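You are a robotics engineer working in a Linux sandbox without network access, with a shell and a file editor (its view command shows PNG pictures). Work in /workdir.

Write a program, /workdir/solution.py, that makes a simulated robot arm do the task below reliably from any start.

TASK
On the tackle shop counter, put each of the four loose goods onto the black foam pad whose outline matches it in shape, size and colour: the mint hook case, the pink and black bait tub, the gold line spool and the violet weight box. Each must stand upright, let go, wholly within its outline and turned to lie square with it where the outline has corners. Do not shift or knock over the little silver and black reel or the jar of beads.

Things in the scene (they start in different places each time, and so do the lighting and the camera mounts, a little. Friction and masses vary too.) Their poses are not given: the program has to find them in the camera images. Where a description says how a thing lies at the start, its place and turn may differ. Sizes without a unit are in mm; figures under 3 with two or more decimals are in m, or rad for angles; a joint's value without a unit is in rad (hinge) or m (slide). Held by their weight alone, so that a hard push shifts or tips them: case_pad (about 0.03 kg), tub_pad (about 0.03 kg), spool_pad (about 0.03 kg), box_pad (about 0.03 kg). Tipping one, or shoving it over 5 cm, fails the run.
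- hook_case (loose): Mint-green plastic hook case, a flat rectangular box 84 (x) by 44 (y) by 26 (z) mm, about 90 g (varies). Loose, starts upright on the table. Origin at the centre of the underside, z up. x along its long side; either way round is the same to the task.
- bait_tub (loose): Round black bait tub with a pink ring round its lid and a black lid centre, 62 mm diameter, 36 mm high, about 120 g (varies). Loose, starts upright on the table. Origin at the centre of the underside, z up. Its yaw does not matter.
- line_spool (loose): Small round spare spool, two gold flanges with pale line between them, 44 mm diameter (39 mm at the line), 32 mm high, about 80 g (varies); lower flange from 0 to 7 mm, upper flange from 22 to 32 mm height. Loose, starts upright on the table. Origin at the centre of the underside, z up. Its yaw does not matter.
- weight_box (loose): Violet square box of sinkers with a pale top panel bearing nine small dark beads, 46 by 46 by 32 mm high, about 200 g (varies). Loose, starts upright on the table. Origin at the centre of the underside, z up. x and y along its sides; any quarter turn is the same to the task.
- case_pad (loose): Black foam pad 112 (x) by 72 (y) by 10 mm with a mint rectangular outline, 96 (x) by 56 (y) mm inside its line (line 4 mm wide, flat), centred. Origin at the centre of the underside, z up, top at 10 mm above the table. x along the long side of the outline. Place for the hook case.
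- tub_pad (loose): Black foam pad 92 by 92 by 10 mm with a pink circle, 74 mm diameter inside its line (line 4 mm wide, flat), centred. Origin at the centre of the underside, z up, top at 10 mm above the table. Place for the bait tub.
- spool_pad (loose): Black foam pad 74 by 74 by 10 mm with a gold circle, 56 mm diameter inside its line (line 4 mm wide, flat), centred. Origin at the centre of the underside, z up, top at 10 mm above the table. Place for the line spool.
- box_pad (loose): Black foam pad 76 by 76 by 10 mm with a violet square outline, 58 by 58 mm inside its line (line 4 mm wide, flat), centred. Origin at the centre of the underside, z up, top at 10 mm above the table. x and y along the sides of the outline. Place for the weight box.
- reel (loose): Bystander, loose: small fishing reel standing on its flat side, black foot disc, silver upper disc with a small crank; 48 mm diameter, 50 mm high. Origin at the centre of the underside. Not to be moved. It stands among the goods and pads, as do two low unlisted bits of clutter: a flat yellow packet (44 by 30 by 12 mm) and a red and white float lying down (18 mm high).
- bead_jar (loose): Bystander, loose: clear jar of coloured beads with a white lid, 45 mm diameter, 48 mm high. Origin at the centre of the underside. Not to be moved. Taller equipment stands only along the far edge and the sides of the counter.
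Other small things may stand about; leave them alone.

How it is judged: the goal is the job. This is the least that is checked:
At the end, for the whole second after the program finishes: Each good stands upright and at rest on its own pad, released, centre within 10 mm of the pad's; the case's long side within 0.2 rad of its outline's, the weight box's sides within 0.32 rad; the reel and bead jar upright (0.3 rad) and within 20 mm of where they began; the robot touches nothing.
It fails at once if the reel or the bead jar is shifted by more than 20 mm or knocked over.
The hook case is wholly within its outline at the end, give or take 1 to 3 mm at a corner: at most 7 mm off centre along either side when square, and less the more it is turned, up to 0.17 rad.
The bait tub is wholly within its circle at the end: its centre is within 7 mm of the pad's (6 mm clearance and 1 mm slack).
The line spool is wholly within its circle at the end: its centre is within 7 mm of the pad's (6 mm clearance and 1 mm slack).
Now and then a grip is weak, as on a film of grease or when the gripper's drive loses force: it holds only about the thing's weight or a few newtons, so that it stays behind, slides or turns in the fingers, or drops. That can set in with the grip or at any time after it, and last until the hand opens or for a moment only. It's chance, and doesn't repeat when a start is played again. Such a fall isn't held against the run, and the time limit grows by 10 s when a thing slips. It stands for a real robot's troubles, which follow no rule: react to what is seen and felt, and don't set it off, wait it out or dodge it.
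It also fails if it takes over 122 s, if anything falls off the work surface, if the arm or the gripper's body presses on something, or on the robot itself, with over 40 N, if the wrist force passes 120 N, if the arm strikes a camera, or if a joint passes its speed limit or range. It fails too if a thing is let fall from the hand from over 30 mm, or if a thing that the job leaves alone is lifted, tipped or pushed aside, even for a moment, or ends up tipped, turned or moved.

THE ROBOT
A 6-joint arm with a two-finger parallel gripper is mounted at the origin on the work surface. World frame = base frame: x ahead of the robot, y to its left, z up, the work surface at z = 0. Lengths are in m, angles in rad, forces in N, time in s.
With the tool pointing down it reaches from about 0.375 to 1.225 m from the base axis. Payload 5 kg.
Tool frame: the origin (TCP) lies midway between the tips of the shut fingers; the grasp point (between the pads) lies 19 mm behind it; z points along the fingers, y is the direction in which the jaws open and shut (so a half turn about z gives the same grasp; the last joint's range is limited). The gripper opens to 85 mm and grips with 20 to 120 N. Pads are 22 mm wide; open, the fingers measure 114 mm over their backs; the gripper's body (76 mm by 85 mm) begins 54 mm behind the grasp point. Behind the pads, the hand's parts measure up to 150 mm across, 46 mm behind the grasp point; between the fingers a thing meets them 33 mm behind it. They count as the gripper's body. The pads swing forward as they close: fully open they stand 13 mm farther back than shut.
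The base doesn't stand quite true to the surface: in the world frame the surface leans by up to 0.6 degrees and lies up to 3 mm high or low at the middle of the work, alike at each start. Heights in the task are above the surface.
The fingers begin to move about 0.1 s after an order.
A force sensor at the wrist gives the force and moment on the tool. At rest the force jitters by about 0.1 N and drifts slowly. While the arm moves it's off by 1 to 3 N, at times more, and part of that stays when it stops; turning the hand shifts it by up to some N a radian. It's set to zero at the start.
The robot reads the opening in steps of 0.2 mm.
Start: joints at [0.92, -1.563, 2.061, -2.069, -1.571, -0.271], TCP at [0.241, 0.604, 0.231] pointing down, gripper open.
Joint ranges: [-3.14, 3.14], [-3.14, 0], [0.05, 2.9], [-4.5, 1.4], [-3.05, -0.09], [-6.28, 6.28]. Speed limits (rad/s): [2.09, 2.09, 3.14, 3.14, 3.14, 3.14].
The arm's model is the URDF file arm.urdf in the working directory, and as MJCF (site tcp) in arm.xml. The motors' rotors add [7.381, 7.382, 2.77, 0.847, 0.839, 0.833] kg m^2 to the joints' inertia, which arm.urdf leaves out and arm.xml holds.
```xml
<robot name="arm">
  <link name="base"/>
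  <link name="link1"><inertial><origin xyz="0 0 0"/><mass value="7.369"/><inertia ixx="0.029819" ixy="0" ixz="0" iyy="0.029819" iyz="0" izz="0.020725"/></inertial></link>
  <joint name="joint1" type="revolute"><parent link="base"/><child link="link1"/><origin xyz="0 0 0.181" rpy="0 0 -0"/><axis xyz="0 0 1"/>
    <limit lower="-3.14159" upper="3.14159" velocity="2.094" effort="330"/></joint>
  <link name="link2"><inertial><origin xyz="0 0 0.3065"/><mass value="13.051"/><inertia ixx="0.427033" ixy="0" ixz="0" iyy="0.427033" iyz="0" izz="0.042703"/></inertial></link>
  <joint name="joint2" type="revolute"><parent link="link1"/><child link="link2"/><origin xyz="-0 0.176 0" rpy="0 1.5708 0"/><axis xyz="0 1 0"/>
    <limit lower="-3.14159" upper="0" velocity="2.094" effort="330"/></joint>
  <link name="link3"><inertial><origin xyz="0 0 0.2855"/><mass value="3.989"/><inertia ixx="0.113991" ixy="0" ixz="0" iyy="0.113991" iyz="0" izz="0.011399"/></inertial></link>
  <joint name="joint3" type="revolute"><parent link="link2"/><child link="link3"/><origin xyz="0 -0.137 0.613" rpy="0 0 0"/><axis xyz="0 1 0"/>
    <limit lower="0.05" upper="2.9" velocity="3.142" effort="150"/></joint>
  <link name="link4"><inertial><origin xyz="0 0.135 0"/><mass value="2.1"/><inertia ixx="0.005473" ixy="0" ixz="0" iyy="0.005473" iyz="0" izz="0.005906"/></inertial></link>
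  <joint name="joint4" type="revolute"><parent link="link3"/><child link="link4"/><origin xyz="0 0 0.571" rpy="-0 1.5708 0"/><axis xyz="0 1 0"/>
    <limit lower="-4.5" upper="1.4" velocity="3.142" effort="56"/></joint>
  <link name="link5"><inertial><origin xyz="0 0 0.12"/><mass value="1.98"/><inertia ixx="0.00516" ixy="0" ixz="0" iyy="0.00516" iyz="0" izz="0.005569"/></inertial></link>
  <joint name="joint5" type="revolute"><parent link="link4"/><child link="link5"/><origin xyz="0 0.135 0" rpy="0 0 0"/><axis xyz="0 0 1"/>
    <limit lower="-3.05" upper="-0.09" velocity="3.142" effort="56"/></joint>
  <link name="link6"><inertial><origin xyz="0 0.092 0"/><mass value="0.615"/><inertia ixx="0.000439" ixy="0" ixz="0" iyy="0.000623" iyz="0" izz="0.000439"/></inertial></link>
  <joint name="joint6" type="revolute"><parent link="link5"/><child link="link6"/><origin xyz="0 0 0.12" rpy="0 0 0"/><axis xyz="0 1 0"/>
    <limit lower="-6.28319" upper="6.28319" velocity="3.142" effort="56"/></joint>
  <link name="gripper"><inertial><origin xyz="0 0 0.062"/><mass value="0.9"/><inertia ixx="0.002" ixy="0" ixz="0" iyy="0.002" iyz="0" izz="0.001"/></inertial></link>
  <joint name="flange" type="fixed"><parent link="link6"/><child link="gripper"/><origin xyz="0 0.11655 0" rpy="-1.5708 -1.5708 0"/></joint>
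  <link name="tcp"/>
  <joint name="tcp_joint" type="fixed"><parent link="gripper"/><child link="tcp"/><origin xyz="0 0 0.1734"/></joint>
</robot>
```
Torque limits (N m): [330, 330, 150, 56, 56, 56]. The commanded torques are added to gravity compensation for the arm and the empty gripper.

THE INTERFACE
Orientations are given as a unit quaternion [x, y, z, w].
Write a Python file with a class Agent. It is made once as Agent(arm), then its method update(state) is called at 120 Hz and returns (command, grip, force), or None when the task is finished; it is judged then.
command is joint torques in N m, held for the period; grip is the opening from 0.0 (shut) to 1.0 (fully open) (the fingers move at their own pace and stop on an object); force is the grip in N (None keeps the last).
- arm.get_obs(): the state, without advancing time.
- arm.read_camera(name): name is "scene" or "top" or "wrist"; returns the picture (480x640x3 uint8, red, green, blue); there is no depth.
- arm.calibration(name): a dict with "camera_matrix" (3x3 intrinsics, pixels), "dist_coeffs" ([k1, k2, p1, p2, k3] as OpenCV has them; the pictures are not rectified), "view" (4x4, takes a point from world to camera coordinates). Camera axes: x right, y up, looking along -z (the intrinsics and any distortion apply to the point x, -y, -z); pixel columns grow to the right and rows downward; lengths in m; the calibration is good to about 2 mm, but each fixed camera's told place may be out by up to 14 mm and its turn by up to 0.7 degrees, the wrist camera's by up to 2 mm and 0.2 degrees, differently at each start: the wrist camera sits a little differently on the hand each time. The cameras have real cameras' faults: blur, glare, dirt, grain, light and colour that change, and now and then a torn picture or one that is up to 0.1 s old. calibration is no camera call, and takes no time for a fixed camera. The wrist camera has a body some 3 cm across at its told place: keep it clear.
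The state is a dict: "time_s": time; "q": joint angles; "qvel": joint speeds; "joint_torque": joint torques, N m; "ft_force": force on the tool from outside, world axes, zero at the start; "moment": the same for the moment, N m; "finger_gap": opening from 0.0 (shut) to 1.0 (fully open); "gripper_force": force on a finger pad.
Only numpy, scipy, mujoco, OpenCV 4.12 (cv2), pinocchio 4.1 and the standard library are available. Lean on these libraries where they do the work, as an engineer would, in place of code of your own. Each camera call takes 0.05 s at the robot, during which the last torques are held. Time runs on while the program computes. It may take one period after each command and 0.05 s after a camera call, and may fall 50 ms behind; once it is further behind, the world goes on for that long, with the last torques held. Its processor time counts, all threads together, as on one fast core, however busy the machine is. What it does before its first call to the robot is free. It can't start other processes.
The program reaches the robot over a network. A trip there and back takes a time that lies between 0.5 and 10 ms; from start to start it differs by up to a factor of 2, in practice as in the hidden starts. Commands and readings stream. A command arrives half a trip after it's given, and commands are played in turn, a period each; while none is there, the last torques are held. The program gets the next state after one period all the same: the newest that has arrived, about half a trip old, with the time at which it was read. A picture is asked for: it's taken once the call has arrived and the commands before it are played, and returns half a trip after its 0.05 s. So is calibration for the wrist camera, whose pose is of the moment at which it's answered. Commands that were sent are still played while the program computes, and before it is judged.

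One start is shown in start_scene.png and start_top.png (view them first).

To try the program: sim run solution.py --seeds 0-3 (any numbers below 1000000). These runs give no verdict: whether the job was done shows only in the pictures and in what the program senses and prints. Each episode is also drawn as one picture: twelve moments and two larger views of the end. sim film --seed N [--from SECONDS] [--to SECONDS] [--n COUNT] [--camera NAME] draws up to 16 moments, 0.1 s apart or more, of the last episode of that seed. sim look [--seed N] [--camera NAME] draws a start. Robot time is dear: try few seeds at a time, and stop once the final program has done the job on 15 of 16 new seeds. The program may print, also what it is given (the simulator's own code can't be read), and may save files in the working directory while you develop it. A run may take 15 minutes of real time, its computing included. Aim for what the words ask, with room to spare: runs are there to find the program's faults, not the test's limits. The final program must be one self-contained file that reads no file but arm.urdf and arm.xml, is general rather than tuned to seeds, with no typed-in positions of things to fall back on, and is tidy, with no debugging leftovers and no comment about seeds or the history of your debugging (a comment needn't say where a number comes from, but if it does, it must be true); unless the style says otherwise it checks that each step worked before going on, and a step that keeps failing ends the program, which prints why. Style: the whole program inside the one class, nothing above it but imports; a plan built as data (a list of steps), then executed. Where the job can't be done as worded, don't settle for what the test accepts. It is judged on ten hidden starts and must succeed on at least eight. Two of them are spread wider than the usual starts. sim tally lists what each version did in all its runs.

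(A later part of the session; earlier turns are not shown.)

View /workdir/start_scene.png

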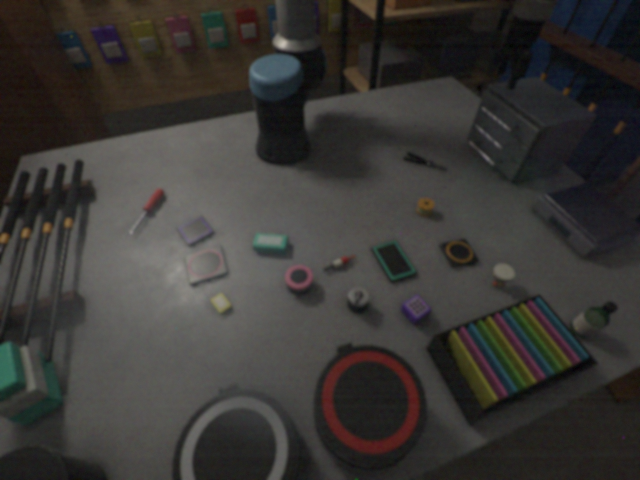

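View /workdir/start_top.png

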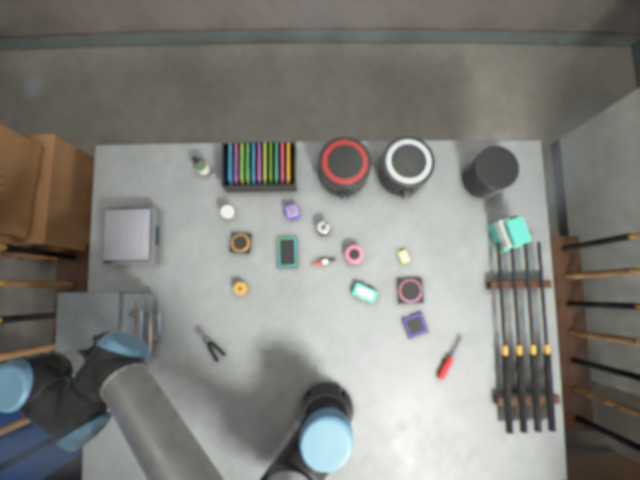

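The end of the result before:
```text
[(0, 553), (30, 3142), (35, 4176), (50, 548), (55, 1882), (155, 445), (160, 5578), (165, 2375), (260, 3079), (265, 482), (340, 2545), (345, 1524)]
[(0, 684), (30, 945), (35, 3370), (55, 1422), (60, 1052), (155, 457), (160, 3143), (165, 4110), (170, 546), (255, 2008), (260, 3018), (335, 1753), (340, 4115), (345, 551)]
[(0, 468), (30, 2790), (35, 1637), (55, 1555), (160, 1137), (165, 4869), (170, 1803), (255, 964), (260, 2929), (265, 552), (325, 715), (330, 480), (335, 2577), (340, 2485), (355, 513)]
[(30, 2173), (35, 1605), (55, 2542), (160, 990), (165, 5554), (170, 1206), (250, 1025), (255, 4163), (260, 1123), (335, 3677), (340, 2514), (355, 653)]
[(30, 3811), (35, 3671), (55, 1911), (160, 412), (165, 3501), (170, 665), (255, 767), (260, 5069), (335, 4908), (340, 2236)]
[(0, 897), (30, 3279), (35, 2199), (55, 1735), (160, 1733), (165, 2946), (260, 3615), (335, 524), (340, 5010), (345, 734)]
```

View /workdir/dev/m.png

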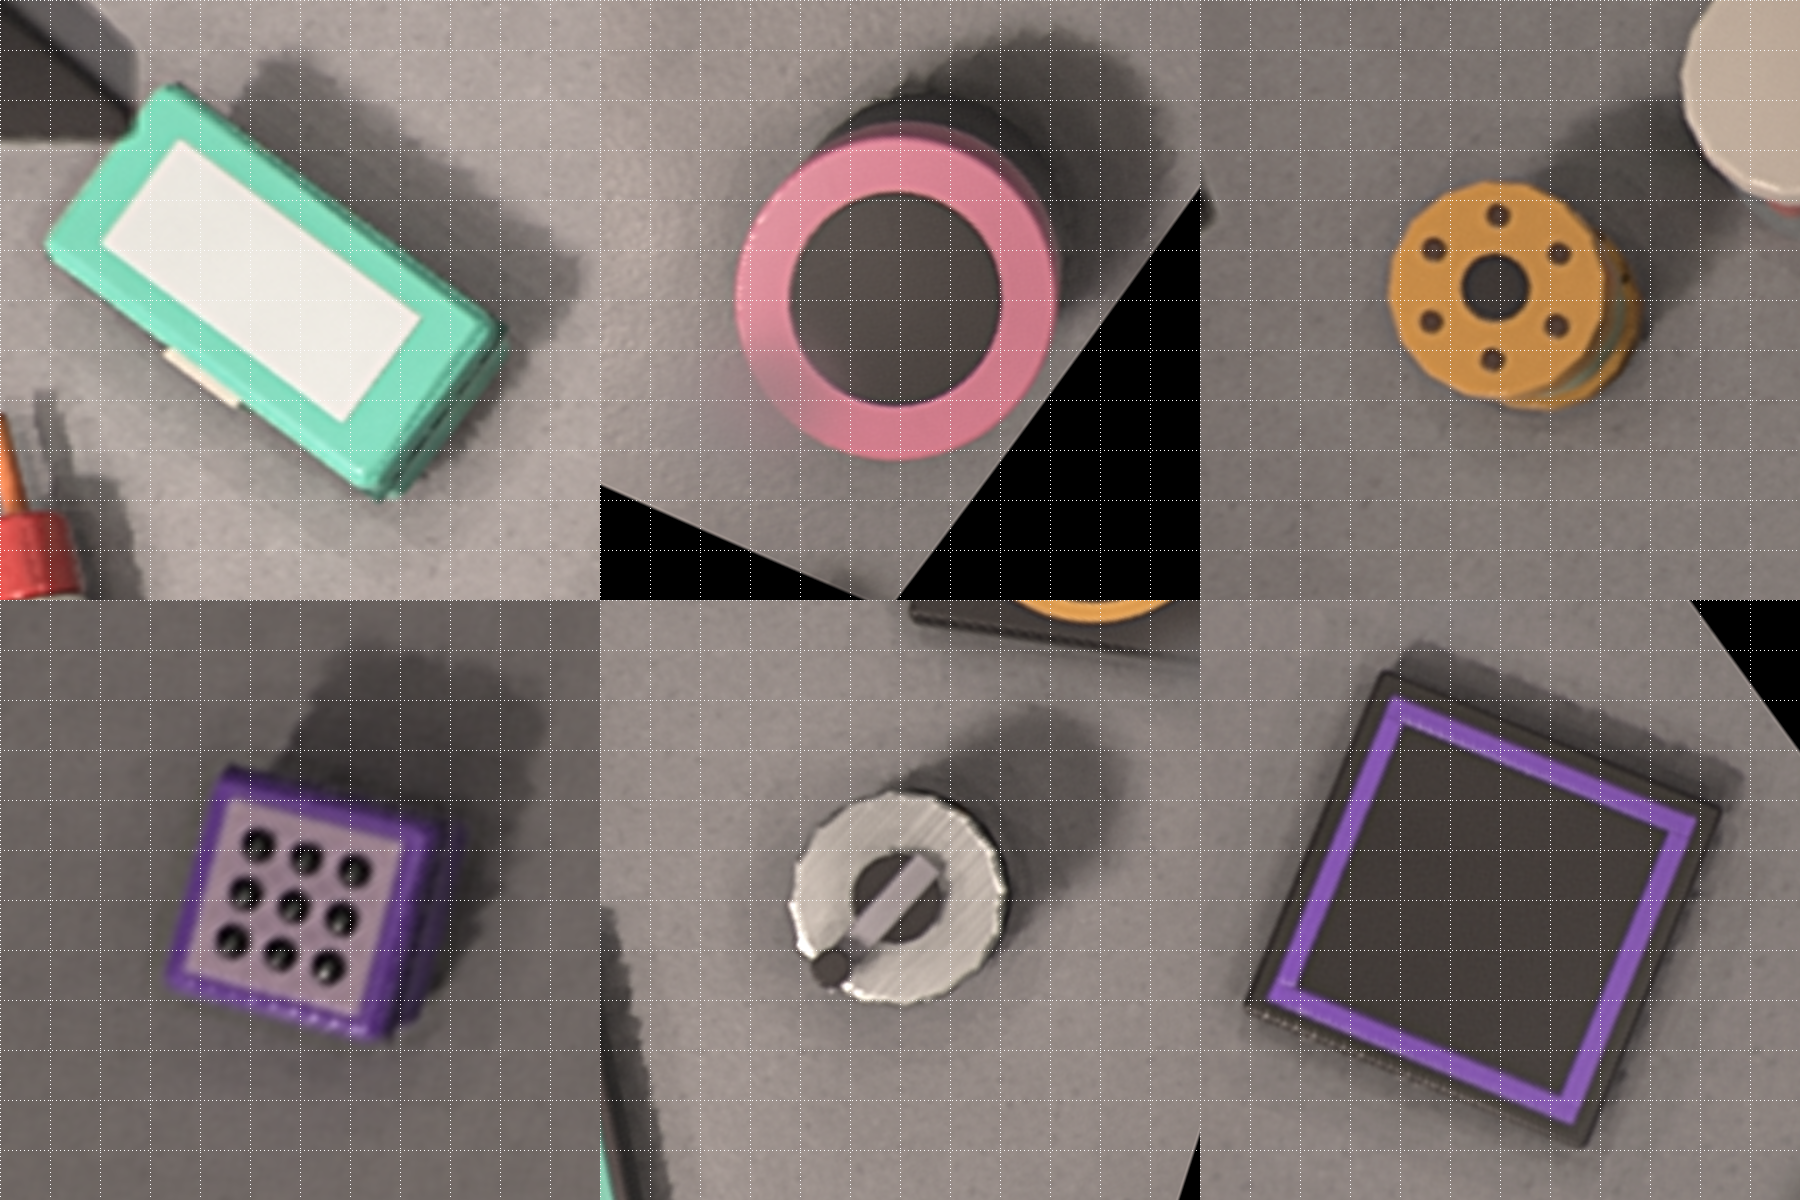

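```bash
cd /workdir; cat > solution.py <<'E'
from collections import Counter
from itertools import product
from types import SimpleNamespace

import cv2
import mujoco
import numpy as np
from scipy import ndimage
from scipy.interpolate import CubicSpline
from scipy.optimize import least_squares


class Agent:
    """Puts each of four goods on its matching pad, guided by the wrist camera.

    The plan is a list of (action, thing) steps. An action is a generator that
    yields once per control period and returns None, or the reason it failed.
    The hand always points down: its pose, like a thing's, is (x, y, z, yaw).
    A thing's z is that of its top face.
    """

    # Every top face is a coloured ring. outer and hole are half sizes (one number
    # for a circle), body is the half size of the whole thing, hue is in degrees.
    THINGS = {
        "hook_case": dict(hue=165, outer=(.042, .022), hole=(.030, .013), body=(.042, .022), height=.026),
        "bait_tub": dict(hue=340, outer=(.0315,), hole=(.021,), body=(.031,), height=.036),
        "line_spool": dict(hue=35, outer=(.022,), hole=(.007,), body=(.022,), height=.032),
        "weight_box": dict(hue=260, outer=(.023, .023), hole=(.018, .018), body=(.023, .023), height=.032),
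        "case_pad": dict(hue=165, outer=(.052, .032), hole=(.048, .028), body=(.056, .036), height=.010),
        "tub_pad": dict(hue=340, outer=(.041,), hole=(.037,), body=(.056,), height=.010),
        "spool_pad": dict(hue=35, outer=(.032,), hole=(.028,), body=(.045,), height=.010),
        "box_pad": dict(hue=260, outer=(.033, .033), hole=(.029, .029), body=(.038, .038), height=.010),
    }
    PAD_OF = {"hook_case": "case_pad", "bait_tub": "tub_pad", "line_spool": "spool_pad", "weight_box": "box_pad"}
    DELIVERY = ("locate", "pick", "carry", "place", "check")
    MAX_FAILURES = 5
    LAST_RECHECK_TIME = 105.

    PERIOD = 1 / 120
    KP, KD, KI = 500., 42., 2000.
    JOINT_SPEED = .6 * np.array([2.09, 2.09, 3.14, 3.14, 3.14, 3.14])
    REACH = (.36, .88)

    STROKE = .085
    GRIP_FORCE = 60.
    JAW_MARGIN = .007       # per side, between a good and the opened pads
    TIP_HEIGHT = .004       # of the TCP above the underside of a gripped good
    CARRY_HEIGHT = .075     # TCP heights above the counter
    LOOK_HEIGHT = .20
    SURVEY_HEIGHT = .38
    # Survey stations as (distance from the base, bearing in degrees).
    STATIONS = ((.53, 42), (.66, 36), (.66, 12), (.66, -12), (.66, -36), (.53, -42), (.52, -14), (.52, 14))

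    # The part of the wrist picture that the open hand leaves free.
    CLEAR_PIXELS = ((0, 0), (639, 0), (639, 335), (560, 335), (490, 285), (410, 285),
                    (410, 400), (200, 400), (200, 285), (125, 285), (55, 335), (0, 335))
    MIN_MATCH = .55
    MIN_FIT = .75

    # Obstacle map: a square of cells about a point ahead of the base, at several heights.
    MAP_CENTRE, MAP_HALF, MAP_CELL = (.55, 0.), .72, .004
    LAYERS = (.006, .034, .085, .14)

    def __init__(self, arm):
        cv2.setNumThreads(1)
        self.arm = arm
        self.model = mujoco.MjModel.from_xml_path("arm.xml")
        self.model.opt.gravity[:] = 0
        self.model.opt.disableflags |= mujoco.mjtDisableBit.mjDSBL_CONSTRAINT
        self.data = mujoco.MjData(self.model)
        self.clear = cv2.fillPoly(np.zeros((480, 640), np.uint8), [np.array(self.CLEAR_PIXELS)], 1)

        self.poses = {}                 # latest pose of each thing
        self.counter_heights = {}       # pad -> (x, y, height of the counter there)
        self.clutter = None             # occupancy of all else, per layer
        self.camera_shift = np.zeros(3)
        self.held = None                # pose of the gripped good's top in the hand: (height, yaw)
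        self.plan = self.build_plan()

        self.state = arm.get_obs()
        self.q, self.qd, self.qdd = self.state["q"].copy(), np.zeros(6), np.zeros(6)
        self.error_sum = np.zeros(6)
        self.steady = False
        self.opening = self.STROKE
        position, rotation = self.forward(self.q)
        self.hand = np.r_[position, np.arctan2(rotation[1, 0], rotation[0, 0])]
        self.program = self.execute()

    # ------------------------------------------------------------------ plan

    def build_plan(self):
        goods = list(self.PAD_OF)
        plan = [("survey", "counter"), ("calibrate", self.PAD_OF[goods[0]])]
        for good in goods:
            plan.append(("locate", self.PAD_OF[good]))
            plan += [(action, good) for action in self.DELIVERY]
        return plan + [("recheck", good) for good in goods[:-1]]

    def remedy(self, action, name):
        """The steps to run in place of one that failed."""
        if action == "survey":
            return [(action, name)]
        if action in ("calibrate", "locate"):
            return [("find", name), (action, name)]
        if action == "find":
            return [("survey", "counter")]
        last = self.DELIVERY.index("check" if action == "recheck" else action)
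        return [(step, name) for step in self.DELIVERY[:last + 1]]

    def execute(self):
        steps, failures = list(self.plan), Counter()
        while steps:
            step = action, name = steps.pop(0)
            problem = yield from getattr(self, action)(name)
            if problem is None:
                continue
            failures[step] += 1
            print(f"{self.now:.1f} s: {action} {name} failed: {problem}")
            if failures[step] >= self.MAX_FAILURES:
                print(f"Giving up: {action} {name} failed {failures[step]} times.")
                yield from self.rise(self.LOOK_HEIGHT)
                return
            steps[:0] = self.remedy(action, name)
        print(f"{self.now:.1f} s: all four goods are on their pads.")

    def update(self, state):
        self.state = state
        try:
            next(self.program)
        except StopIteration:
            return None
        return self.torque(), self.opening / self.STROKE, self.GRIP_FORCE

    # --------------------------------------------------------------- actions

    def survey(self, _):
        """Find all goods and pads roughly, and map whatever else stands about."""
        yield from self.rise(self.SURVEY_HEIGHT - .06)
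        views, best = [], {}
        for radius, bearing in self.STATIONS:
            bearing = np.radians(bearing)
            yield from self.move([*radius * self.heading(bearing), self.SURVEY_HEIGHT, bearing])
            views.append((yield from self.snap()))
            for name in self.THINGS:
                match, pose = self.search(views[-1], name, views[-1].eye[:2], .34)
                if match > best.get(name, (self.MIN_MATCH,))[0]:
                    best[name] = match, pose
                yield
        self.poses.update({name: pose for name, (_, pose) in best.items()})
        missing = [name for name in self.THINGS if name not in self.poses]
        if missing:
            return "not seen: " + ", ".join(missing)
        yield from self.map_clutter(views)

    def calibrate(self, pad):
        """Look at a pad from opposite sides: the two results differ by twice the camera's offset."""
        seen = []
        for turn in (0., np.pi):
            poses = yield from self.measure([pad], turn)
            if poses is None:
                return "its outline is not seen clearly"
            seen.append(poses[0][:2])
        offset = (seen[0] - seen[1]) / 2
        if np.linalg.norm(offset) > .008:
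            return "the two views disagree"
        self.camera_shift += self.forward(self.q)[1].T @ np.r_[offset, 0.]

    def find(self, name):
        """Look from high up for a thing that is not where it was thought to be."""
        yield from self.look_at(self.poses[name], self.SURVEY_HEIGHT)
        view = yield from self.snap()
        match, pose = self.search(view, name, view.eye[:2], .34)
        if match < self.MIN_MATCH:
            return "it is not seen standing upright nearby"
        self.poses[name] = pose

    def locate(self, name):
        """Measure a thing's pose from straight above."""
        pad = self.PAD_OF.get(name)
        poses = yield from self.measure([name, pad] if pad and self.rests_on(name, pad) else [name])
        if poses is None:
            return "it is not seen clearly"
        if pad is None:
            self.counter_heights[name] = poses[0][:3] - [0, 0, self.THINGS[name]["height"]]

    def pick(self, good):
        x, y, _, yaw = self.poses[good]
        thing = self.THINGS[good]
        width = 2 * thing["body"][-1]
        floor = self.support_height(good)
        hand_yaw = self.roomiest_yaw(good, (x, y), yaw)
        self.opening = width + 2 * self.JAW_MARGIN
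        yield from self.move([x, y, self.hand[2], hand_yaw])
        yield from self.move([x, y, floor + thing["height"] + .015, hand_yaw])
        felt = yield from self.lower(floor + self.TIP_HEIGHT, speed=.09, limit=8.)
        if felt:
            if self.hand[2] > floor + .013:
                yield from self.rise(self.LOOK_HEIGHT)
                return "the fingers met something on the way down"
            floor = self.hand[2]
            yield from self.move(self.hand + [0, 0, self.TIP_HEIGHT, 0])
        yield from self.set_opening(0.)
        if abs(self.gap - width) > .005:
            problem = f"the fingers closed to {self.gap * 1e3:.0f} mm, not {width * 1e3:.0f} mm"
            yield from self.release(width)
            return problem
        self.held = SimpleNamespace(tip=self.hand[2] - floor, turn=hand_yaw - yaw)
        yield from self.rise(self.counter_height(x, y) + self.CARRY_HEIGHT, speed=.2)
        yield from self.wait(.15)
        if self.hand_is_empty(good):
            return "it slipped out of the fingers"

    def carry(self, good):
        x, y, _, yaw = self.poses[self.PAD_OF[good]]
        hand_yaw = self.roomiest_yaw(good, (x, y), yaw + self.held.turn)
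        route = self.route(good, np.array([x, y, self.counter_height(x, y) + self.CARRY_HEIGHT, hand_yaw]))
        yield
        for _ in self.follow(route, speed=.35):
            if not self.hand_is_empty(good):
                self.poses[good][:2] = self.forward(self.state["q"])[0][:2]
            yield
        if self.hand_is_empty(good):
            return "it slipped out of the fingers"

    def place(self, good):
        """Lower the good until the pad is felt, then let go."""
        pad = self.poses[self.PAD_OF[good]]
        thing = self.THINGS[good]
        seated = self.counter_height(*pad[:2]) + self.THINGS[self.PAD_OF[good]]["height"] + self.held.tip
        self.poses[good] = pad + [0, 0, thing["height"], 0]
        yield from self.move([*self.hand[:2], seated + .028, self.hand[3]])
        felt = yield from self.lower(seated + .007, speed=.08, limit=5.)
        if not felt:
            yield from self.lower(seated - .007, speed=.025, limit=4.)
        if self.hand_is_empty(good):
            return "it slipped out of the fingers"
        yield from self.release(2 * thing["body"][-1])

    def check(self, good):
        """Compare the good with its outline in one and the same picture."""
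        poses = yield from self.measure([good, self.PAD_OF[good]])
        if poses is None:
            return "it is not seen upright on its pad"
        overhang = self.overhang(good, *poses)
        if overhang > .0035:
            return f"its edge is {overhang * 1e3:.1f} mm from where it belongs"

    def recheck(self, good):
        """Make sure that later work has not disturbed a good, if there is time."""
        if self.now < self.LAST_RECHECK_TIME:
            return (yield from self.check(good))

    # -------------------------------------------------------------- geometry

    @staticmethod
    def heading(angle):
        return np.array([np.cos(angle), np.sin(angle)])

    @staticmethod
    def signed_distance(points, pose, half):
        """Distance of points outside (+) or inside (-) a circle or a rectangle."""
        dx, dy = points[..., 0] - pose[0], points[..., 1] - pose[1]
        if len(half) == 1:
            return np.hypot(dx, dy) - half[0]
        c, s = np.cos(pose[3]), np.sin(pose[3])
        return np.maximum(abs(c * dx + s * dy) - half[0], abs(c * dy - s * dx) - half[1])

    @staticmethod
    def grid(centre, half, cell):
        """World x, y of a square of cells; rows run along x and columns along y."""
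        ticks = np.arange(-round(half / cell), round(half / cell) + 1) * cell
        return np.stack(np.meshgrid(centre[0] + ticks, centre[1] + ticks, indexing="ij"), -1).astype(np.float32)

    def symmetry(self, name):
        """The least turn that leaves a thing looking the same; 0 if it is round."""
        half = self.THINGS[name]["outer"]
        return 0. if len(half) == 1 else np.pi / 2 if half[0] == half[1] else np.pi

    def overhang(self, good, pose, pad_pose):
        """How much of the 6 mm between the good and its line is used up at the worst point."""
        half = self.THINGS[good]["body"]
        if len(half) == 1:
            return np.linalg.norm(pose[:2] - pad_pose[:2])
        along, across = self.heading(pose[3]) * half[0], self.heading(pose[3] + np.pi / 2) * half[1]
        corners = np.array([pose[:2] + a * along + b * across for a, b in product((-1, 1), repeat=2)])
        return self.signed_distance(corners, pad_pose, half).max()

    def counter_height(self, x, y):
        """Height of a plane through the pads measured so far, with its slope held small."""
        if not self.counter_heights:
            return 0.
        points = np.array(list(self.counter_heights.values()))
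        mean = points.mean(0)
        spread = points - mean
        slope = np.linalg.solve(spread[:, :2].T @ spread[:, :2] + .02 * np.eye(2), spread[:, :2].T @ spread[:, 2])
        return mean[2] + slope @ (np.array([x, y]) - mean[:2])

    def rests_on(self, good, pad):
        return self.signed_distance(self.poses[good], self.poses[pad], self.THINGS[pad]["body"]) < 0

    def support_height(self, good):
        lift = [self.THINGS[pad]["height"] for pad in self.PAD_OF.values() if self.rests_on(good, pad)]
        return self.counter_height(*self.poses[good][:2]) + max(lift, default=0.)

    # ---------------------------------------------------------------- vision

    def snap(self):
        """Take a wrist picture once the arm has stood for longer than a picture can be old."""
        yield from self.wait(.13)
        self.steady = True
        yield
        picture = self.arm.read_camera("wrist")
        calibration = self.arm.calibration("wrist")
        view = self.make_view(picture, calibration, self.forward(self.q)[1] @ self.camera_shift)
        yield
        return view

    def make_view(self, picture, calibration, shift):
        """Bundle a picture, with the grey counter scaled to 1, and the camera that took it."""
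        camera = np.linalg.inv(calibration["view"])
        rgb = picture.astype(np.float32) / np.maximum(np.median(picture[:285:6, ::6], (0, 1)), 8).astype(np.float32)
        return SimpleNamespace(rgb=rgb, eye=camera[:3, 3] + shift, axes=camera[:3, :3] * [1, -1, -1], tints={},
                               matrix=calibration["camera_matrix"], distortion=calibration["dist_coeffs"])

    @staticmethod
    def tint(view, hue):
        """How strongly each pixel shows a hue; other hues and greys give 0."""
        if hue not in view.tints:
            angles = np.radians(hue - np.array([0, 120, 240]))
            chroma = cv2.transform(view.rgb, np.array([np.cos(angles), np.sin(angles)], np.float32))
            view.tints[hue] = np.maximum(chroma[..., 0] - 1.5 * abs(chroma[..., 1]), 0)
        return view.tints[hue]

    @staticmethod
    def sample(view, image, points, z):
        """Values of a camera image at a grid of world points at height z."""
        (x, y), axes = np.moveaxis(points - view.eye[:2].astype(np.float32), -1, 0), view.axes.astype(np.float32)
        u, v, depth = (x * a + y * b + np.float32(z - view.eye[2]) * c for a, b, c in axes.T)
        u, v = (np.clip(w / np.maximum(depth, 1e-3), -1.2, 1.2) for w in (u, v))
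        r2 = u * u + v * v
        (fx, _, cx), (_, fy, cy), _ = view.matrix.tolist()
        k1, k2, p1, p2, k3 = view.distortion.tolist()
        radial = 1 + r2 * (k1 + r2 * (k2 + r2 * k3))
        column = cx + fx * (u * radial + 2 * p1 * u * v + p2 * (r2 + 2 * u * u))
        row = cy + fy * (v * radial + 2 * p2 * u * v + p1 * (r2 + 2 * v * v))
        return cv2.remap(image, column, row, cv2.INTER_LINEAR)

    def face(self, name, points, pose, blur):
        """Soft masks of a thing's top face and of the coloured ring on it."""
        outer, hole = (.5 - .5 * np.tanh(self.signed_distance(points, pose, self.THINGS[name][part]) / blur)
                       for part in ("outer", "hole"))
        return outer, outer - hole

    def search(self, view, name, centre, half, cell=.002):
        """Template match of a thing's ring within a square: (correlation, pose)."""
        thing = self.THINGS[name]
        z = self.counter_height(*centre) + thing["height"]
        points = self.grid(centre, half, cell)
        tint = self.sample(view, cv2.GaussianBlur(self.tint(view, thing["hue"]), (0, 0), 1.), points, z)
        # Faint fixed noise keeps colourless areas from correlating by chance.
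        tint += .1 * np.random.default_rng(0).random(tint.shape, np.float32)
        patch = self.grid((0, 0), max(thing["outer"]) * (1.2 if self.symmetry(name) else 1) + .007, cell)
        margin = len(patch) // 2
        inner = points[margin:-margin, margin:-margin]
        radius = np.hypot(inner[..., 0], inner[..., 1])
        reachable = (radius > self.REACH[0]) & (radius < self.REACH[1])
        best = -1., None
        for yaw in np.arange(0, self.symmetry(name) or .1, np.pi / 24):
            ring = self.face(name, patch, (0, 0, 0, yaw), cell)[1].astype(np.float32)
            match = cv2.matchTemplate(tint, ring, cv2.TM_CCOEFF_NORMED) * reachable
            peak = np.unravel_index(match.argmax(), match.shape)
            if match[peak] > best[0]:
                best = float(match[peak]), np.array([*inner[peak], z, yaw])
        return best

    def fit(self, view, names, guesses):
        """Fit the poses of a thing, or of a good and the pad under it: (correlations, poses)."""
        z = guesses[-1][2]
        points = self.grid(guesses[-1], .075, .0008)
        tint = self.sample(view, self.tint(view, self.THINGS[names[0]]["hue"]), points, z)
        eye = view.eye

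        def at_height(points, height):
            return eye[:2] + (points - eye[:2]) * (eye[2] - height) / (eye[2] - z)

        zones = [self.signed_distance(at_height(points, pose[2]), pose, self.THINGS[name]["outer"]) < .005
                 for name, pose in zip(names, guesses)]
        used = np.any(zones, 0) & (self.sample(view, self.clear, points, z) > 0)
        if used.sum() < .8 * np.any(zones, 0).sum():
            return [0.], guesses
        used[::2, ::2] = used[1::2, 1::2] = False
        points, tint, zones = points[used].astype(float), tint[used], [zone[used] for zone in zones]
        ramps = np.c_[np.ones(len(points)), (points - points.mean(0)) / .05]
        start = np.ravel(guesses)

        def render(values, blur):
            """The rings as seen, each with a brightness that may vary linearly across it."""
            columns, uncovered = [ramps[:, :1]], 1.
            for name, pose in zip(names, values.reshape(-1, 4)):
                top, ring = self.face(name, at_height(points, pose[2]), pose, blur)
                columns.append((ring * uncovered)[:, None] * ramps)
                uncovered = 1 - top
            basis = np.hstack(columns)
            return basis @ np.linalg.solve(basis.T @ basis + 1e-6 * np.eye(basis.shape[1]), basis.T @ tint)

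        scale = np.tile([.001, .001, .004, .03], len(names))
        change = np.zeros(len(start))
        for blur in (.0018, .0008):
            change = least_squares(lambda c: np.r_[render(start + c * scale, blur) - tint, .03 * c], change,
                                   method="lm", xtol=1e-2, ftol=1e-3, max_nfev=8 * (len(start) + 1)).x
        values = start + change * scale
        drawn = render(values, blur)
        return [np.corrcoef(drawn[zone], tint[zone])[0, 1] for zone in zones], list(values.reshape(-1, 4))

    def look_at(self, pose, height, turn=0.):
        """Bring the camera over a point, with the hand open."""
        yield from self.rise(self.LOOK_HEIGHT - .06)
        self.opening = self.STROKE
        yaw = np.arctan2(pose[1], pose[0]) + turn
        yield from self.rise(self.LOOK_HEIGHT)
        yield from self.move([*pose[:2] - .058 * self.heading(yaw), height, yaw])
        yield from self.wait(1., until=lambda: self.gap > self.STROKE - .004)

    def measure(self, names, turn=0.):
        """Poses on which two pictures from straight above agree, or None."""
        yield from self.look_at(self.poses[names[0]], self.LOOK_HEIGHT, turn)
        results = []
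        for attempt in range(6):
            view = yield from self.snap()
            found = [self.search(view, name, self.poses[name][:2], .11 if name in self.PAD_OF else .09, .0015)[1]
                     for name in names]
            yield
            qualities, poses = self.fit(view, names, found)
            yield
            if not min(qualities) > self.MIN_FIT:
                # Glare and lens dirt move with the camera, so try from a little to one side.
                yield from self.look_at(self.poses[names[0]], self.LOOK_HEIGHT + .03, turn + .5 * (-1) ** attempt)
                if attempt >= 2 and not results:
                    return None
                continue
            self.poses.update(zip(names, poses))
            if np.linalg.norm(poses[0][:2] - view.eye[:2]) > .025:
                yield from self.look_at(poses[0], self.LOOK_HEIGHT, turn)
                continue
            if any(abs(np.array(poses) - earlier)[:, :2].max() < .001 for earlier in results):
                return poses
            results.append(np.array(poses))
        return None

    # ------------------------------------------------------------- obstacles

    def foreground(self, view):
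        """Pixels that are enclosed by sharp edges, so not bare counter."""
        image = np.sqrt(cv2.GaussianBlur(view.rgb, (0, 0), 1.2))
        slope = np.hypot(cv2.Sobel(image, -1, 1, 0), cv2.Sobel(image, -1, 0, 1)).max(2) / 8
        edges = ((slope > max(.028, 4 * np.median(slope[:285:4, ::4]))) * self.clear).astype(np.uint8)
        edges = cv2.morphologyEx(edges, cv2.MORPH_CLOSE, cv2.getStructuringElement(cv2.MORPH_ELLIPSE, (9, 9)))
        contours = cv2.findContours(edges, cv2.RETR_EXTERNAL, cv2.CHAIN_APPROX_SIMPLE)[0]
        hulls = [cv2.convexHull(contour) if cv2.arcLength(contour, True) < 450 else contour
                 for contour in contours if cv2.contourArea(contour) > 30]
        mask = np.zeros_like(edges)
        for hull in hulls:
            cv2.fillPoly(mask, [hull], 1)
        return mask

    def map_clutter(self, views):
        """Space carving: a cell is taken if it shows as foreground in nearly every view that has it."""
        points = self.grid(self.MAP_CENTRE, self.MAP_HALF, self.MAP_CELL)
        seen, hits = np.zeros((2, len(self.LAYERS), *points.shape[:2]))
        for view in views:
            mask = self.foreground(view)
            yield
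            for layer, z in enumerate(self.LAYERS):
                seen[layer] += self.sample(view, self.clear, points, z)
                hits[layer] += self.sample(view, mask, points, z)
                yield
        taken = (hits > .7 * seen) & (seen > 0)
        for name, pose in self.poses.items():
            taken &= self.signed_distance(points, pose, self.THINGS[name]["body"]) > .005
        # Things stand on the counter, so a cell counts only if there is something near it lower down.
        for layer in range(1, len(taken)):
            taken[layer] &= ndimage.binary_dilation(taken[layer - 1], iterations=4)
        self.clutter = [cv2.distanceTransform((~cells).astype(np.uint8), cv2.DIST_L2, 5) * self.MAP_CELL
                        for cells in taken]

    def clearance(self, points, layer, ignored):
        """Distance from points to the nearest thing that reaches up to a layer."""
        cells = (points - self.MAP_CENTRE + self.MAP_HALF) / self.MAP_CELL
        distance = ndimage.map_coordinates(self.clutter[layer], np.moveaxis(cells, -1, 0), order=1, mode="nearest")
        for name, pose in self.poses.items():
            if name not in ignored and pose[2] + .015 > self.LAYERS[layer]:
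                distance = np.minimum(distance, self.signed_distance(points, pose, self.THINGS[name]["body"]))
        return np.maximum(distance, 0)

    def roomiest_yaw(self, good, centre, yaw):
        """Of the hand's turns that suit a good, the one that keeps farthest from other things."""
        step = self.symmetry(good) or np.pi / 18
        outward = np.arctan2(centre[1], centre[0])
        yaws = outward + (yaw - outward + np.arange(0, 2 * np.pi - .01, step) + np.pi) % (2 * np.pi) - np.pi
        jaw = self.THINGS[good]["body"][-1] + self.JAW_MARGIN
        # The hand's cross-section at each layer: (x from, x to, half width, weight).
        sections = ((-.012, .012, jaw + .015, 1.), (-.018, .018, jaw + .028, 3.),
                    (-.038, .038, .075, 1.), (-.040, .090, .045, 1.))
        cost = .02 * abs(yaws - outward) + .02 * abs(yaws - self.hand[3])
        ahead, aside = self.heading(yaws).T[:, None], self.heading(yaws + np.pi / 2).T[:, None]
        for layer, (back, front, half, weight) in enumerate(sections):
            outline = np.array(list(product(np.linspace(back, front, 5), (-half, .008 - half, half - .008, half))))
            points = centre + outline[:, :1] * ahead + outline[:, 1:] * aside
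            closeness = np.exp(-self.clearance(points, layer, (good, self.PAD_OF[good])) / .01)
            cost += weight * (closeness.mean(1) + closeness.max(1))
        return yaws[cost.argmin()]

    def route(self, good, goal):
        """A short curve to the goal that passes over as little as possible, in case the good drops."""
        line = self.arc(goal, 33)
        chord = goal[:2] - self.hand[:2]
        length = np.linalg.norm(chord)
        side = np.array([-chord[1], chord[0]]) / max(length, 1e-6)
        waves = np.sin(np.outer((1, 2, 3), np.linspace(0, np.pi, len(line))))
        sizes = np.array(list(product(np.linspace(-.18, .18, 13), *[np.linspace(-.06, .06, 5)] * 2)))
        curves = line[:, :2] + (min(1., length / .35) * sizes @ waves)[..., None] * side
        ignored, radius = (good, self.PAD_OF[good]), np.linalg.norm(self.THINGS[good]["body"])
        cost = np.ones(curves.shape[:2])
        for layer, (room, weight) in enumerate(((radius + .01, 4), (radius + .03, 20), (.08, 20), (.10, 20))):
            cost += weight * np.clip(1 - self.clearance(curves, layer, ignored) / room, 0, 1)
        distance, ends = np.linalg.norm(curves, axis=2), np.linalg.norm(line[[0, -1], :2], axis=1)
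        cost += 100 * ((distance < min(.43, ends.min() - .005)) | (distance > max(.74, ends.max() + .005)))
        line[:, :2] = curves[(cost[:, 1:] * np.linalg.norm(np.diff(curves, axis=1), axis=2)).sum(1).argmin()]
        return line

    # ---------------------------------------------------------------- motion

    @property
    def now(self):
        return self.state["time_s"]

    @property
    def gap(self):
        return self.state["finger_gap"] * self.STROKE

    def hand_is_empty(self, good):
        return self.gap < self.THINGS[good]["body"][-1]

    def forward(self, q):
        self.data.qpos[:] = q
        mujoco.mj_kinematics(self.model, self.data)
        mujoco.mj_comPos(self.model, self.data)
        return self.data.site_xpos[0].copy(), self.data.site_xmat[0].reshape(3, 3).copy()

    def inverse(self, pose, q):
        c, s = self.heading(pose[3])
        wanted, jacobian, turn = np.array([[c, s, 0], [s, -c, 0], [0, 0, -1]]), np.zeros((6, 6)), np.zeros(3)
        for _ in range(3):
            position, rotation = self.forward(q)
            mujoco.mj_jacSite(self.model, self.data, jacobian[:3], jacobian[3:], 0)
            turn = cv2.Rodrigues(wanted @ rotation.T)[0].ravel()
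            q = q + np.linalg.solve(jacobian, np.r_[pose[:3] - position, turn])
        return q

    def torque(self):
        """Computed-torque PID. While a picture is taken the torques are held, so only the steady part is sent."""
        error = self.q - self.state["q"]
        acceleration = self.KI * self.error_sum
        if not self.steady:
            self.error_sum += error * self.PERIOD
            acceleration += self.qdd + self.KP * error + self.KD * (self.qd - self.state["qvel"])
        self.steady = False
        self.data.qpos[:], self.data.qvel[:], self.data.qacc[:] = self.state["q"], self.qd, acceleration
        mujoco.mj_inverse(self.model, self.data)
        return self.data.qfrc_inverse.copy()

    def wait(self, seconds, until=lambda: False):
        end = self.now + seconds
        while self.now < end and not until():
            yield

    def arc(self, goal, count=12):
        """Poses from the hand's to the goal, evenly spaced in cylindrical coordinates."""
        ends = [[np.hypot(x, y), np.arctan2(y, x), z, yaw] for x, y, z, yaw in (self.hand, goal)]
        radius, bearing, z, yaw = np.linspace(*ends, count).T
        return np.c_[radius * np.cos(bearing), radius * np.sin(bearing), z, yaw]

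    def follow(self, poses, speed, stop=lambda: False):
        """Run through poses with minimum-jerk timing; returns True if stopped early."""
        joints = [self.q]
        for pose in poses[1:]:
            joints.append(self.inverse(pose, joints[-1]))
        knots = np.linspace(0, 1, len(poses))
        path = CubicSpline(knots, joints)
        length = np.linalg.norm(np.diff(poses[:, :3], axis=0), axis=1).sum()
        travel = abs(path(knots, 1)).max(0)
        duration = max(1.875 * length / speed, 1.875 * (travel / self.JOINT_SPEED).max(),
                       np.sqrt(5.8 * length / 2.5), np.sqrt(5.8 * travel.max() / 8), .1)
        yield
        start, phase = self.now, 0.
        while phase < 1:
            phase = min((self.now - start) / duration, 1.)
            s = phase ** 3 * (10 - 15 * phase + 6 * phase ** 2)
            sd = 30 * (phase * (1 - phase)) ** 2 / duration
            sdd = 60 * phase * (1 - phase) * (1 - 2 * phase) / duration ** 2
            self.q, self.qd, self.qdd = path(s), path(s, 1) * sd, path(s, 2) * sd ** 2 + path(s, 1) * sdd
            yield
            if stop():
                self.q, self.qd, self.qdd = self.state["q"].copy(), np.zeros(6), np.zeros(6)
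                self.hand = np.r_[self.forward(self.q)[0], np.interp(s, knots, poses[:, 3])]
                return True
        self.hand = poses[-1].copy()
        return False

    def move(self, goal, speed=.8):
        if abs(np.array(goal) - self.hand).max() > 1e-5:
            yield from self.follow(self.arc(goal), speed)

    def rise(self, height, speed=.5):
        if self.hand[2] < height:
            yield from self.move([*self.hand[:2], height, self.hand[3]], speed)

    def lower(self, height, speed, limit):
        """Go straight down; returns True if stopped by an upward force above the limit."""
        forces = []
        for _ in self.wait(.06):
            forces.append(self.state["ft_force"][2])
            yield
        goal = [*self.hand[:2], height, self.hand[3]]
        threshold = np.mean(forces) + limit
        return (yield from self.follow(self.arc(goal, 4), speed, lambda: self.state["ft_force"][2] > threshold))

    def set_opening(self, opening):
        """Order an opening and wait for the fingers to come to rest."""
        self.opening = opening
        yield from self.wait(.2)
        for _ in range(15):
            before = self.gap
            yield from self.wait(.1)
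            if abs(self.gap - before) < .0005:
                return

    def release(self, width):
        yield from self.set_opening(max(width, self.gap) + 2 * self.JAW_MARGIN)
        yield from self.rise(self.LOOK_HEIGHT)
E
cat > dev/off.py <<'E'
import sys,pickle,glob,time,cv2,numpy as np
sys.path.insert(0,'.');from solution import Agent
np.set_printoptions(precision=1,suppress=True,linewidth=200)
class Arm:
    def get_obs(s): return dict(q=np.array([0.92,-1.563,2.061,-2.069,-1.571,-0.271]),time_s=0)
out=[]
for f in sorted(glob.glob('dev/data/s_*')):
    D=pickle.load(open(f,'rb'));A=Agent(Arm());V=[A.make_view(s['im'],s['cal'],0) for s in D['shots']];print(f)
    for n in A.THINGS:
        t=time.process_time();r=[A.search(v,n,v.eye[:2],.34) for v in V[:5]];t=time.process_time()-t
        b=max(r,key=lambda x:x[0]);A.poses[n]=b[1]
        false=max([m for m,p in r if np.linalg.norm(p[:2]-b[1][:2])>.02],default=0)
        s=f'{n:10s} {t/5*1e3:.0f}ms best {b[0]:.2f} false {false:.2f} {b[1][:3]*1e3}'
        for v in V:
            if np.linalg.norm(v.eye[:2]-b[1][:2])<.11:
                g=A.search(v,n,b[1][:2],.1,.0015)[1];t=time.process_time();q,p=A.fit(v,[n],[g]);t=time.process_time()-t
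                s+=f' | {q[0]:.2f} {(p[0][:3]-[0,0,A.THINGS[n]["height"]])*1e3} {np.degrees(p[0][3]):.1f} {t*1e3:.0f}ms'
        print(s)
    list(A.map_clutter(V[:5]))
    im=np.zeros((*A.clutter[0].shape,3),np.uint8);P=A.grid(A.MAP_CENTRE,A.MAP_HALF,A.MAP_CELL)
    for n,p in A.poses.items(): im[A.signed_distance(P,p,A.THINGS[n]['body'])<0]=(90,40,40)
    for c,col in zip(A.clutter,[(120,120,120),(0,255,0),(0,255,255),(0,0,255)]): im[c==0]=col
    im=cv2.resize(im[::-1,::-1][80:280],None,fx=2.4,fy=2.4,interpolation=0)
    fg=D['shots'][2]['im'][...,::-1].copy();fg[...,2][A.foreground(V[2])>0]=255
    out.append(np.hstack([im,fg]))
cv2.imwrite('dev/m.png',np.vstack(out[:4]))
E
OMP_NUM_THREADS=1 python dev/off.py
```

View /workdir/dev/m.png

```text
dev/data/s_1799222908.16.pkl
hook_case  211ms best 0.95 false 0.37 [545.4  65.9  26. ]
bait_tub   42ms best 0.98 false 0.28 [ 468.4 -503.7   36. ] | 0.99 [ 468.7 -502.4    4.5] 0.0 69ms
line_spool 45ms best 0.95 false 0.74 [525.1 236.6  32. ] | 0.93 [523.7 237.7  -3.4] 0.0 47ms | 0.89 [522.9 238.6  -4.5] 0.0 57ms
weight_box 144ms best 0.92 false 0.21 [344.7 383.4  32. ]
case_pad   349ms best 0.86 false 0.31 [ 476.4 -271.7   10. ]
tub_pad    30ms best 0.94 false 0.15 [ 415.6 -125.7   10. ]
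spool_pad  35ms best 0.98 false 0.22 [ 641.4 -128.1   10. ] | 0.99 [ 640.7 -126.3    2.5] 0.0 79ms | 1.00 [ 641.2 -126.     2.8] 0.0 35ms
box_pad    92ms best 0.95 false 0.21 [528.7 373.4  10. ] | 0.98 [528.3 374.   -1.6] 67.8 53ms | 1.00 [528.4 374.1  -1.9] 67.7 115ms
dev/data/s_1799222997.46.pkl
hook_case  206ms best 0.94 false 0.37 [506.3 221.7  26. ] | 0.98 [503.3 222.9 -10.8] 167.4 77ms
bait_tub   41ms best 0.97 false 0.26 [ 456.8 -118.8   36. ]
line_spool 49ms best 0.96 false 0.71 [507.4 446.4  32. ] | 0.95 [506.9 447.7  -6.3] 0.0 42ms | 0.91 [506.6 448.2  -7. ] 0.0 57ms
weight_box 110ms best 0.89 false 0.39 [ 327.1 -298.8   32. ]
case_pad   323ms best 0.91 false 0.34 [ 584.8 -352.8   10. ] | 1.00 [ 583.9 -351.6    3.9] 144.9 93ms
tub_pad    35ms best 0.97 false 0.19 [613.5  35.8  10. ] | 0.98 [613.8  36.   -0.6] 0.0 83ms | 0.99 [614.   36.3  -0.3] 0.0 97ms
spool_pad  32ms best 0.97 false 0.27 [410.3 391.7  10. ] | 0.97 [409.9 393.6  -4.1] 0.0 65ms
box_pad    124ms best 0.93 false 0.29 [ 583.1 -154.8   10. ] | 0.98 [ 584.2 -156.5    2.1] 50.0 91ms | 1.00 [ 584.3 -156.5    1.8] 50.0 76ms
dev/data/s_1799223074.37.pkl
hook_case  218ms best 0.95 false 0.35 [631.5  17.9  26. ] | 0.98 [632.4  18.   -1.5] 125.3 41ms | 0.97 [633.   17.8  -0.4] 125.2 57ms
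bait_tub   31ms best 0.97 false 0.28 [ 529.1 -156.8   36. ] | 0.98 [ 529.6 -158.9    0.4] 0.0 41ms | 0.99 [ 529.9 -159.5    2.4] 0.0 37ms
line_spool 24ms best 0.97 false 0.69 [ 429.1 -380.8   32. ] | 0.95 [ 429.1 -380.8   -0.4] 0.0 17ms | 0.91 [ 428.4 -381.5    0.8] 0.0 35ms
weight_box 77ms best 0.95 false 0.26 [ 566.9 -266.9   32. ] | 0.97 [ 566.9 -267.8   -2.5] 67.4 49ms | 0.96 [ 567.2 -268.1    0.9] 67.4 45ms
case_pad   315ms best 0.90 false 0.32 [569.5 392.4  10. ] | 0.99 [569.6 392.7  -0.1] 174.7 102ms | 1.00 [570.  392.9  -0.3] 174.7 80ms
tub_pad    28ms best 0.94 false 0.16 [486.9  15.1  10. ]
spool_pad  31ms best 0.95 false 0.27 [463.5 182.4  10. ]
box_pad    106ms best 0.94 false 0.28 [ 404.9 -510.9   10. ]
dev/data/s_1799223159.84.pkl
hook_case  265ms best 0.96 false 0.39 [646.8 -62.9  26. ] | 0.98 [648.9 -63.4  -4. ] 76.3 117ms | 0.97 [648.6 -63.5  -2.5] 76.3 77ms
bait_tub   46ms best 0.98 false 0.24 [ 516.8 -204.9   36. ] | 0.99 [ 516.6 -204.2    0.8] 0.0 69ms | 0.99 [ 516.8 -204.2    2.7] 0.0 78ms
line_spool 49ms best 0.95 false 0.67 [378.3 299.8  32. ]
weight_box 143ms best 0.92 false 0.16 [516.3  91.8  32. ]
case_pad   362ms best 0.85 false 0.32 [467.4 480.4  10. ] | 0.99 [466.7 481.3  -2.3] 19.4 101ms
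tub_pad    38ms best 0.94 false 0.18 [ 492.8 -384.9   10. ] | 0.98 [ 493.1 -382.1    5.2] 0.0 107ms | 1.00 [ 492.9 -382.1    5.2] 0.0 115ms
spool_pad  39ms best 0.97 false 0.24 [ 407.1 -198.7   10. ]
box_pad    128ms best 0.95 false 0.21 [635.5 160.   10. ] | 0.98 [636.8 160.6   1.5] 8.6 118ms | 1.00 [636.5 160.6   1.3] 8.5 98ms
dev/data/s_1799223242.59.pkl
hook_case  260ms best 0.94 false 0.09 [391.4 376.5  26. ] | 0.98 [390.6 376.7  -9.1] 42.2 53ms
bait_tub   34ms best 0.98 false 0.24 [551.6  64.   36. ] | 0.99 [551.4  65.   -3.2] 0.0 69ms
line_spool 39ms best 0.94 false 0.69 [671.6  74.   32. ] | 0.90 [670.6  72.7   3.6] 0.0 62ms | 0.85 [671.6  75.   -3. ] 0.0 59ms
weight_box 123ms best 0.92 false 0.19 [ 628.9 -156.9   32. ] | 0.95 [ 629.3 -157.1   -4. ] 38.6 57ms | 0.96 [ 630.1 -156.5   -2.6] 38.8 55ms
case_pad   297ms best 0.79 false 0.30 [405.4 490.5  10. ]
tub_pad    28ms best 0.96 false 0.16 [485.6 -48.   10. ]
spool_pad  30ms best 0.97 false 0.26 [ 601.1 -356.9   10. ] | 1.00 [ 600.3 -357.2    3.7] 0.0 62ms
box_pad    102ms best 0.93 false 0.30 [ 479.1 -386.9   10. ] | 0.98 [ 478.5 -386.9    3.8] 72.2 88ms | 0.99 [ 479.3 -387.     4. ] 72.2 72ms
dev/data/s_1799223324.00.pkl
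hook_case  255ms best 0.94 false 0.23 [423.6  24.   26. ]
bait_tub   51ms best 0.98 false 0.24 [612.3 183.8  36. ] | 0.99 [612.3 183.4  -2.7] 0.0 74ms | 1.00 [611.6 183.8  -1. ] 0.0 104ms
line_spool 47ms best 0.95 false 0.68 [529.4 422.5  32. ] | 0.95 [530.4 422.   -7.1] 0.0 47ms | 0.93 [529.5 422.4  -6.4] 0.0 79ms
weight_box 167ms best 0.93 false 0.17 [ 411.  -308.9   32. ]
case_pad   358ms best 0.95 false 0.25 [553.6 -66.   10. ] | 0.99 [554.  -66.2   3.7] -0.2 111ms
tub_pad    33ms best 0.95 false 0.18 [412.3 421.8  10. ] | 0.98 [412.3 424.1  -2.9] 0.0 103ms
spool_pad  31ms best 0.98 false 0.20 [560.3  67.8  10. ] | 0.98 [558.8  68.    0.8] 0.0 48ms
box_pad    115ms best 0.88 false 0.29 [ 538.8 -476.9   10. ] | 0.98 [ 537.6 -473.4    7.1] 4.1 80ms | 0.00 [ 537.3 -473.9    0. ] 7.5 15ms
```

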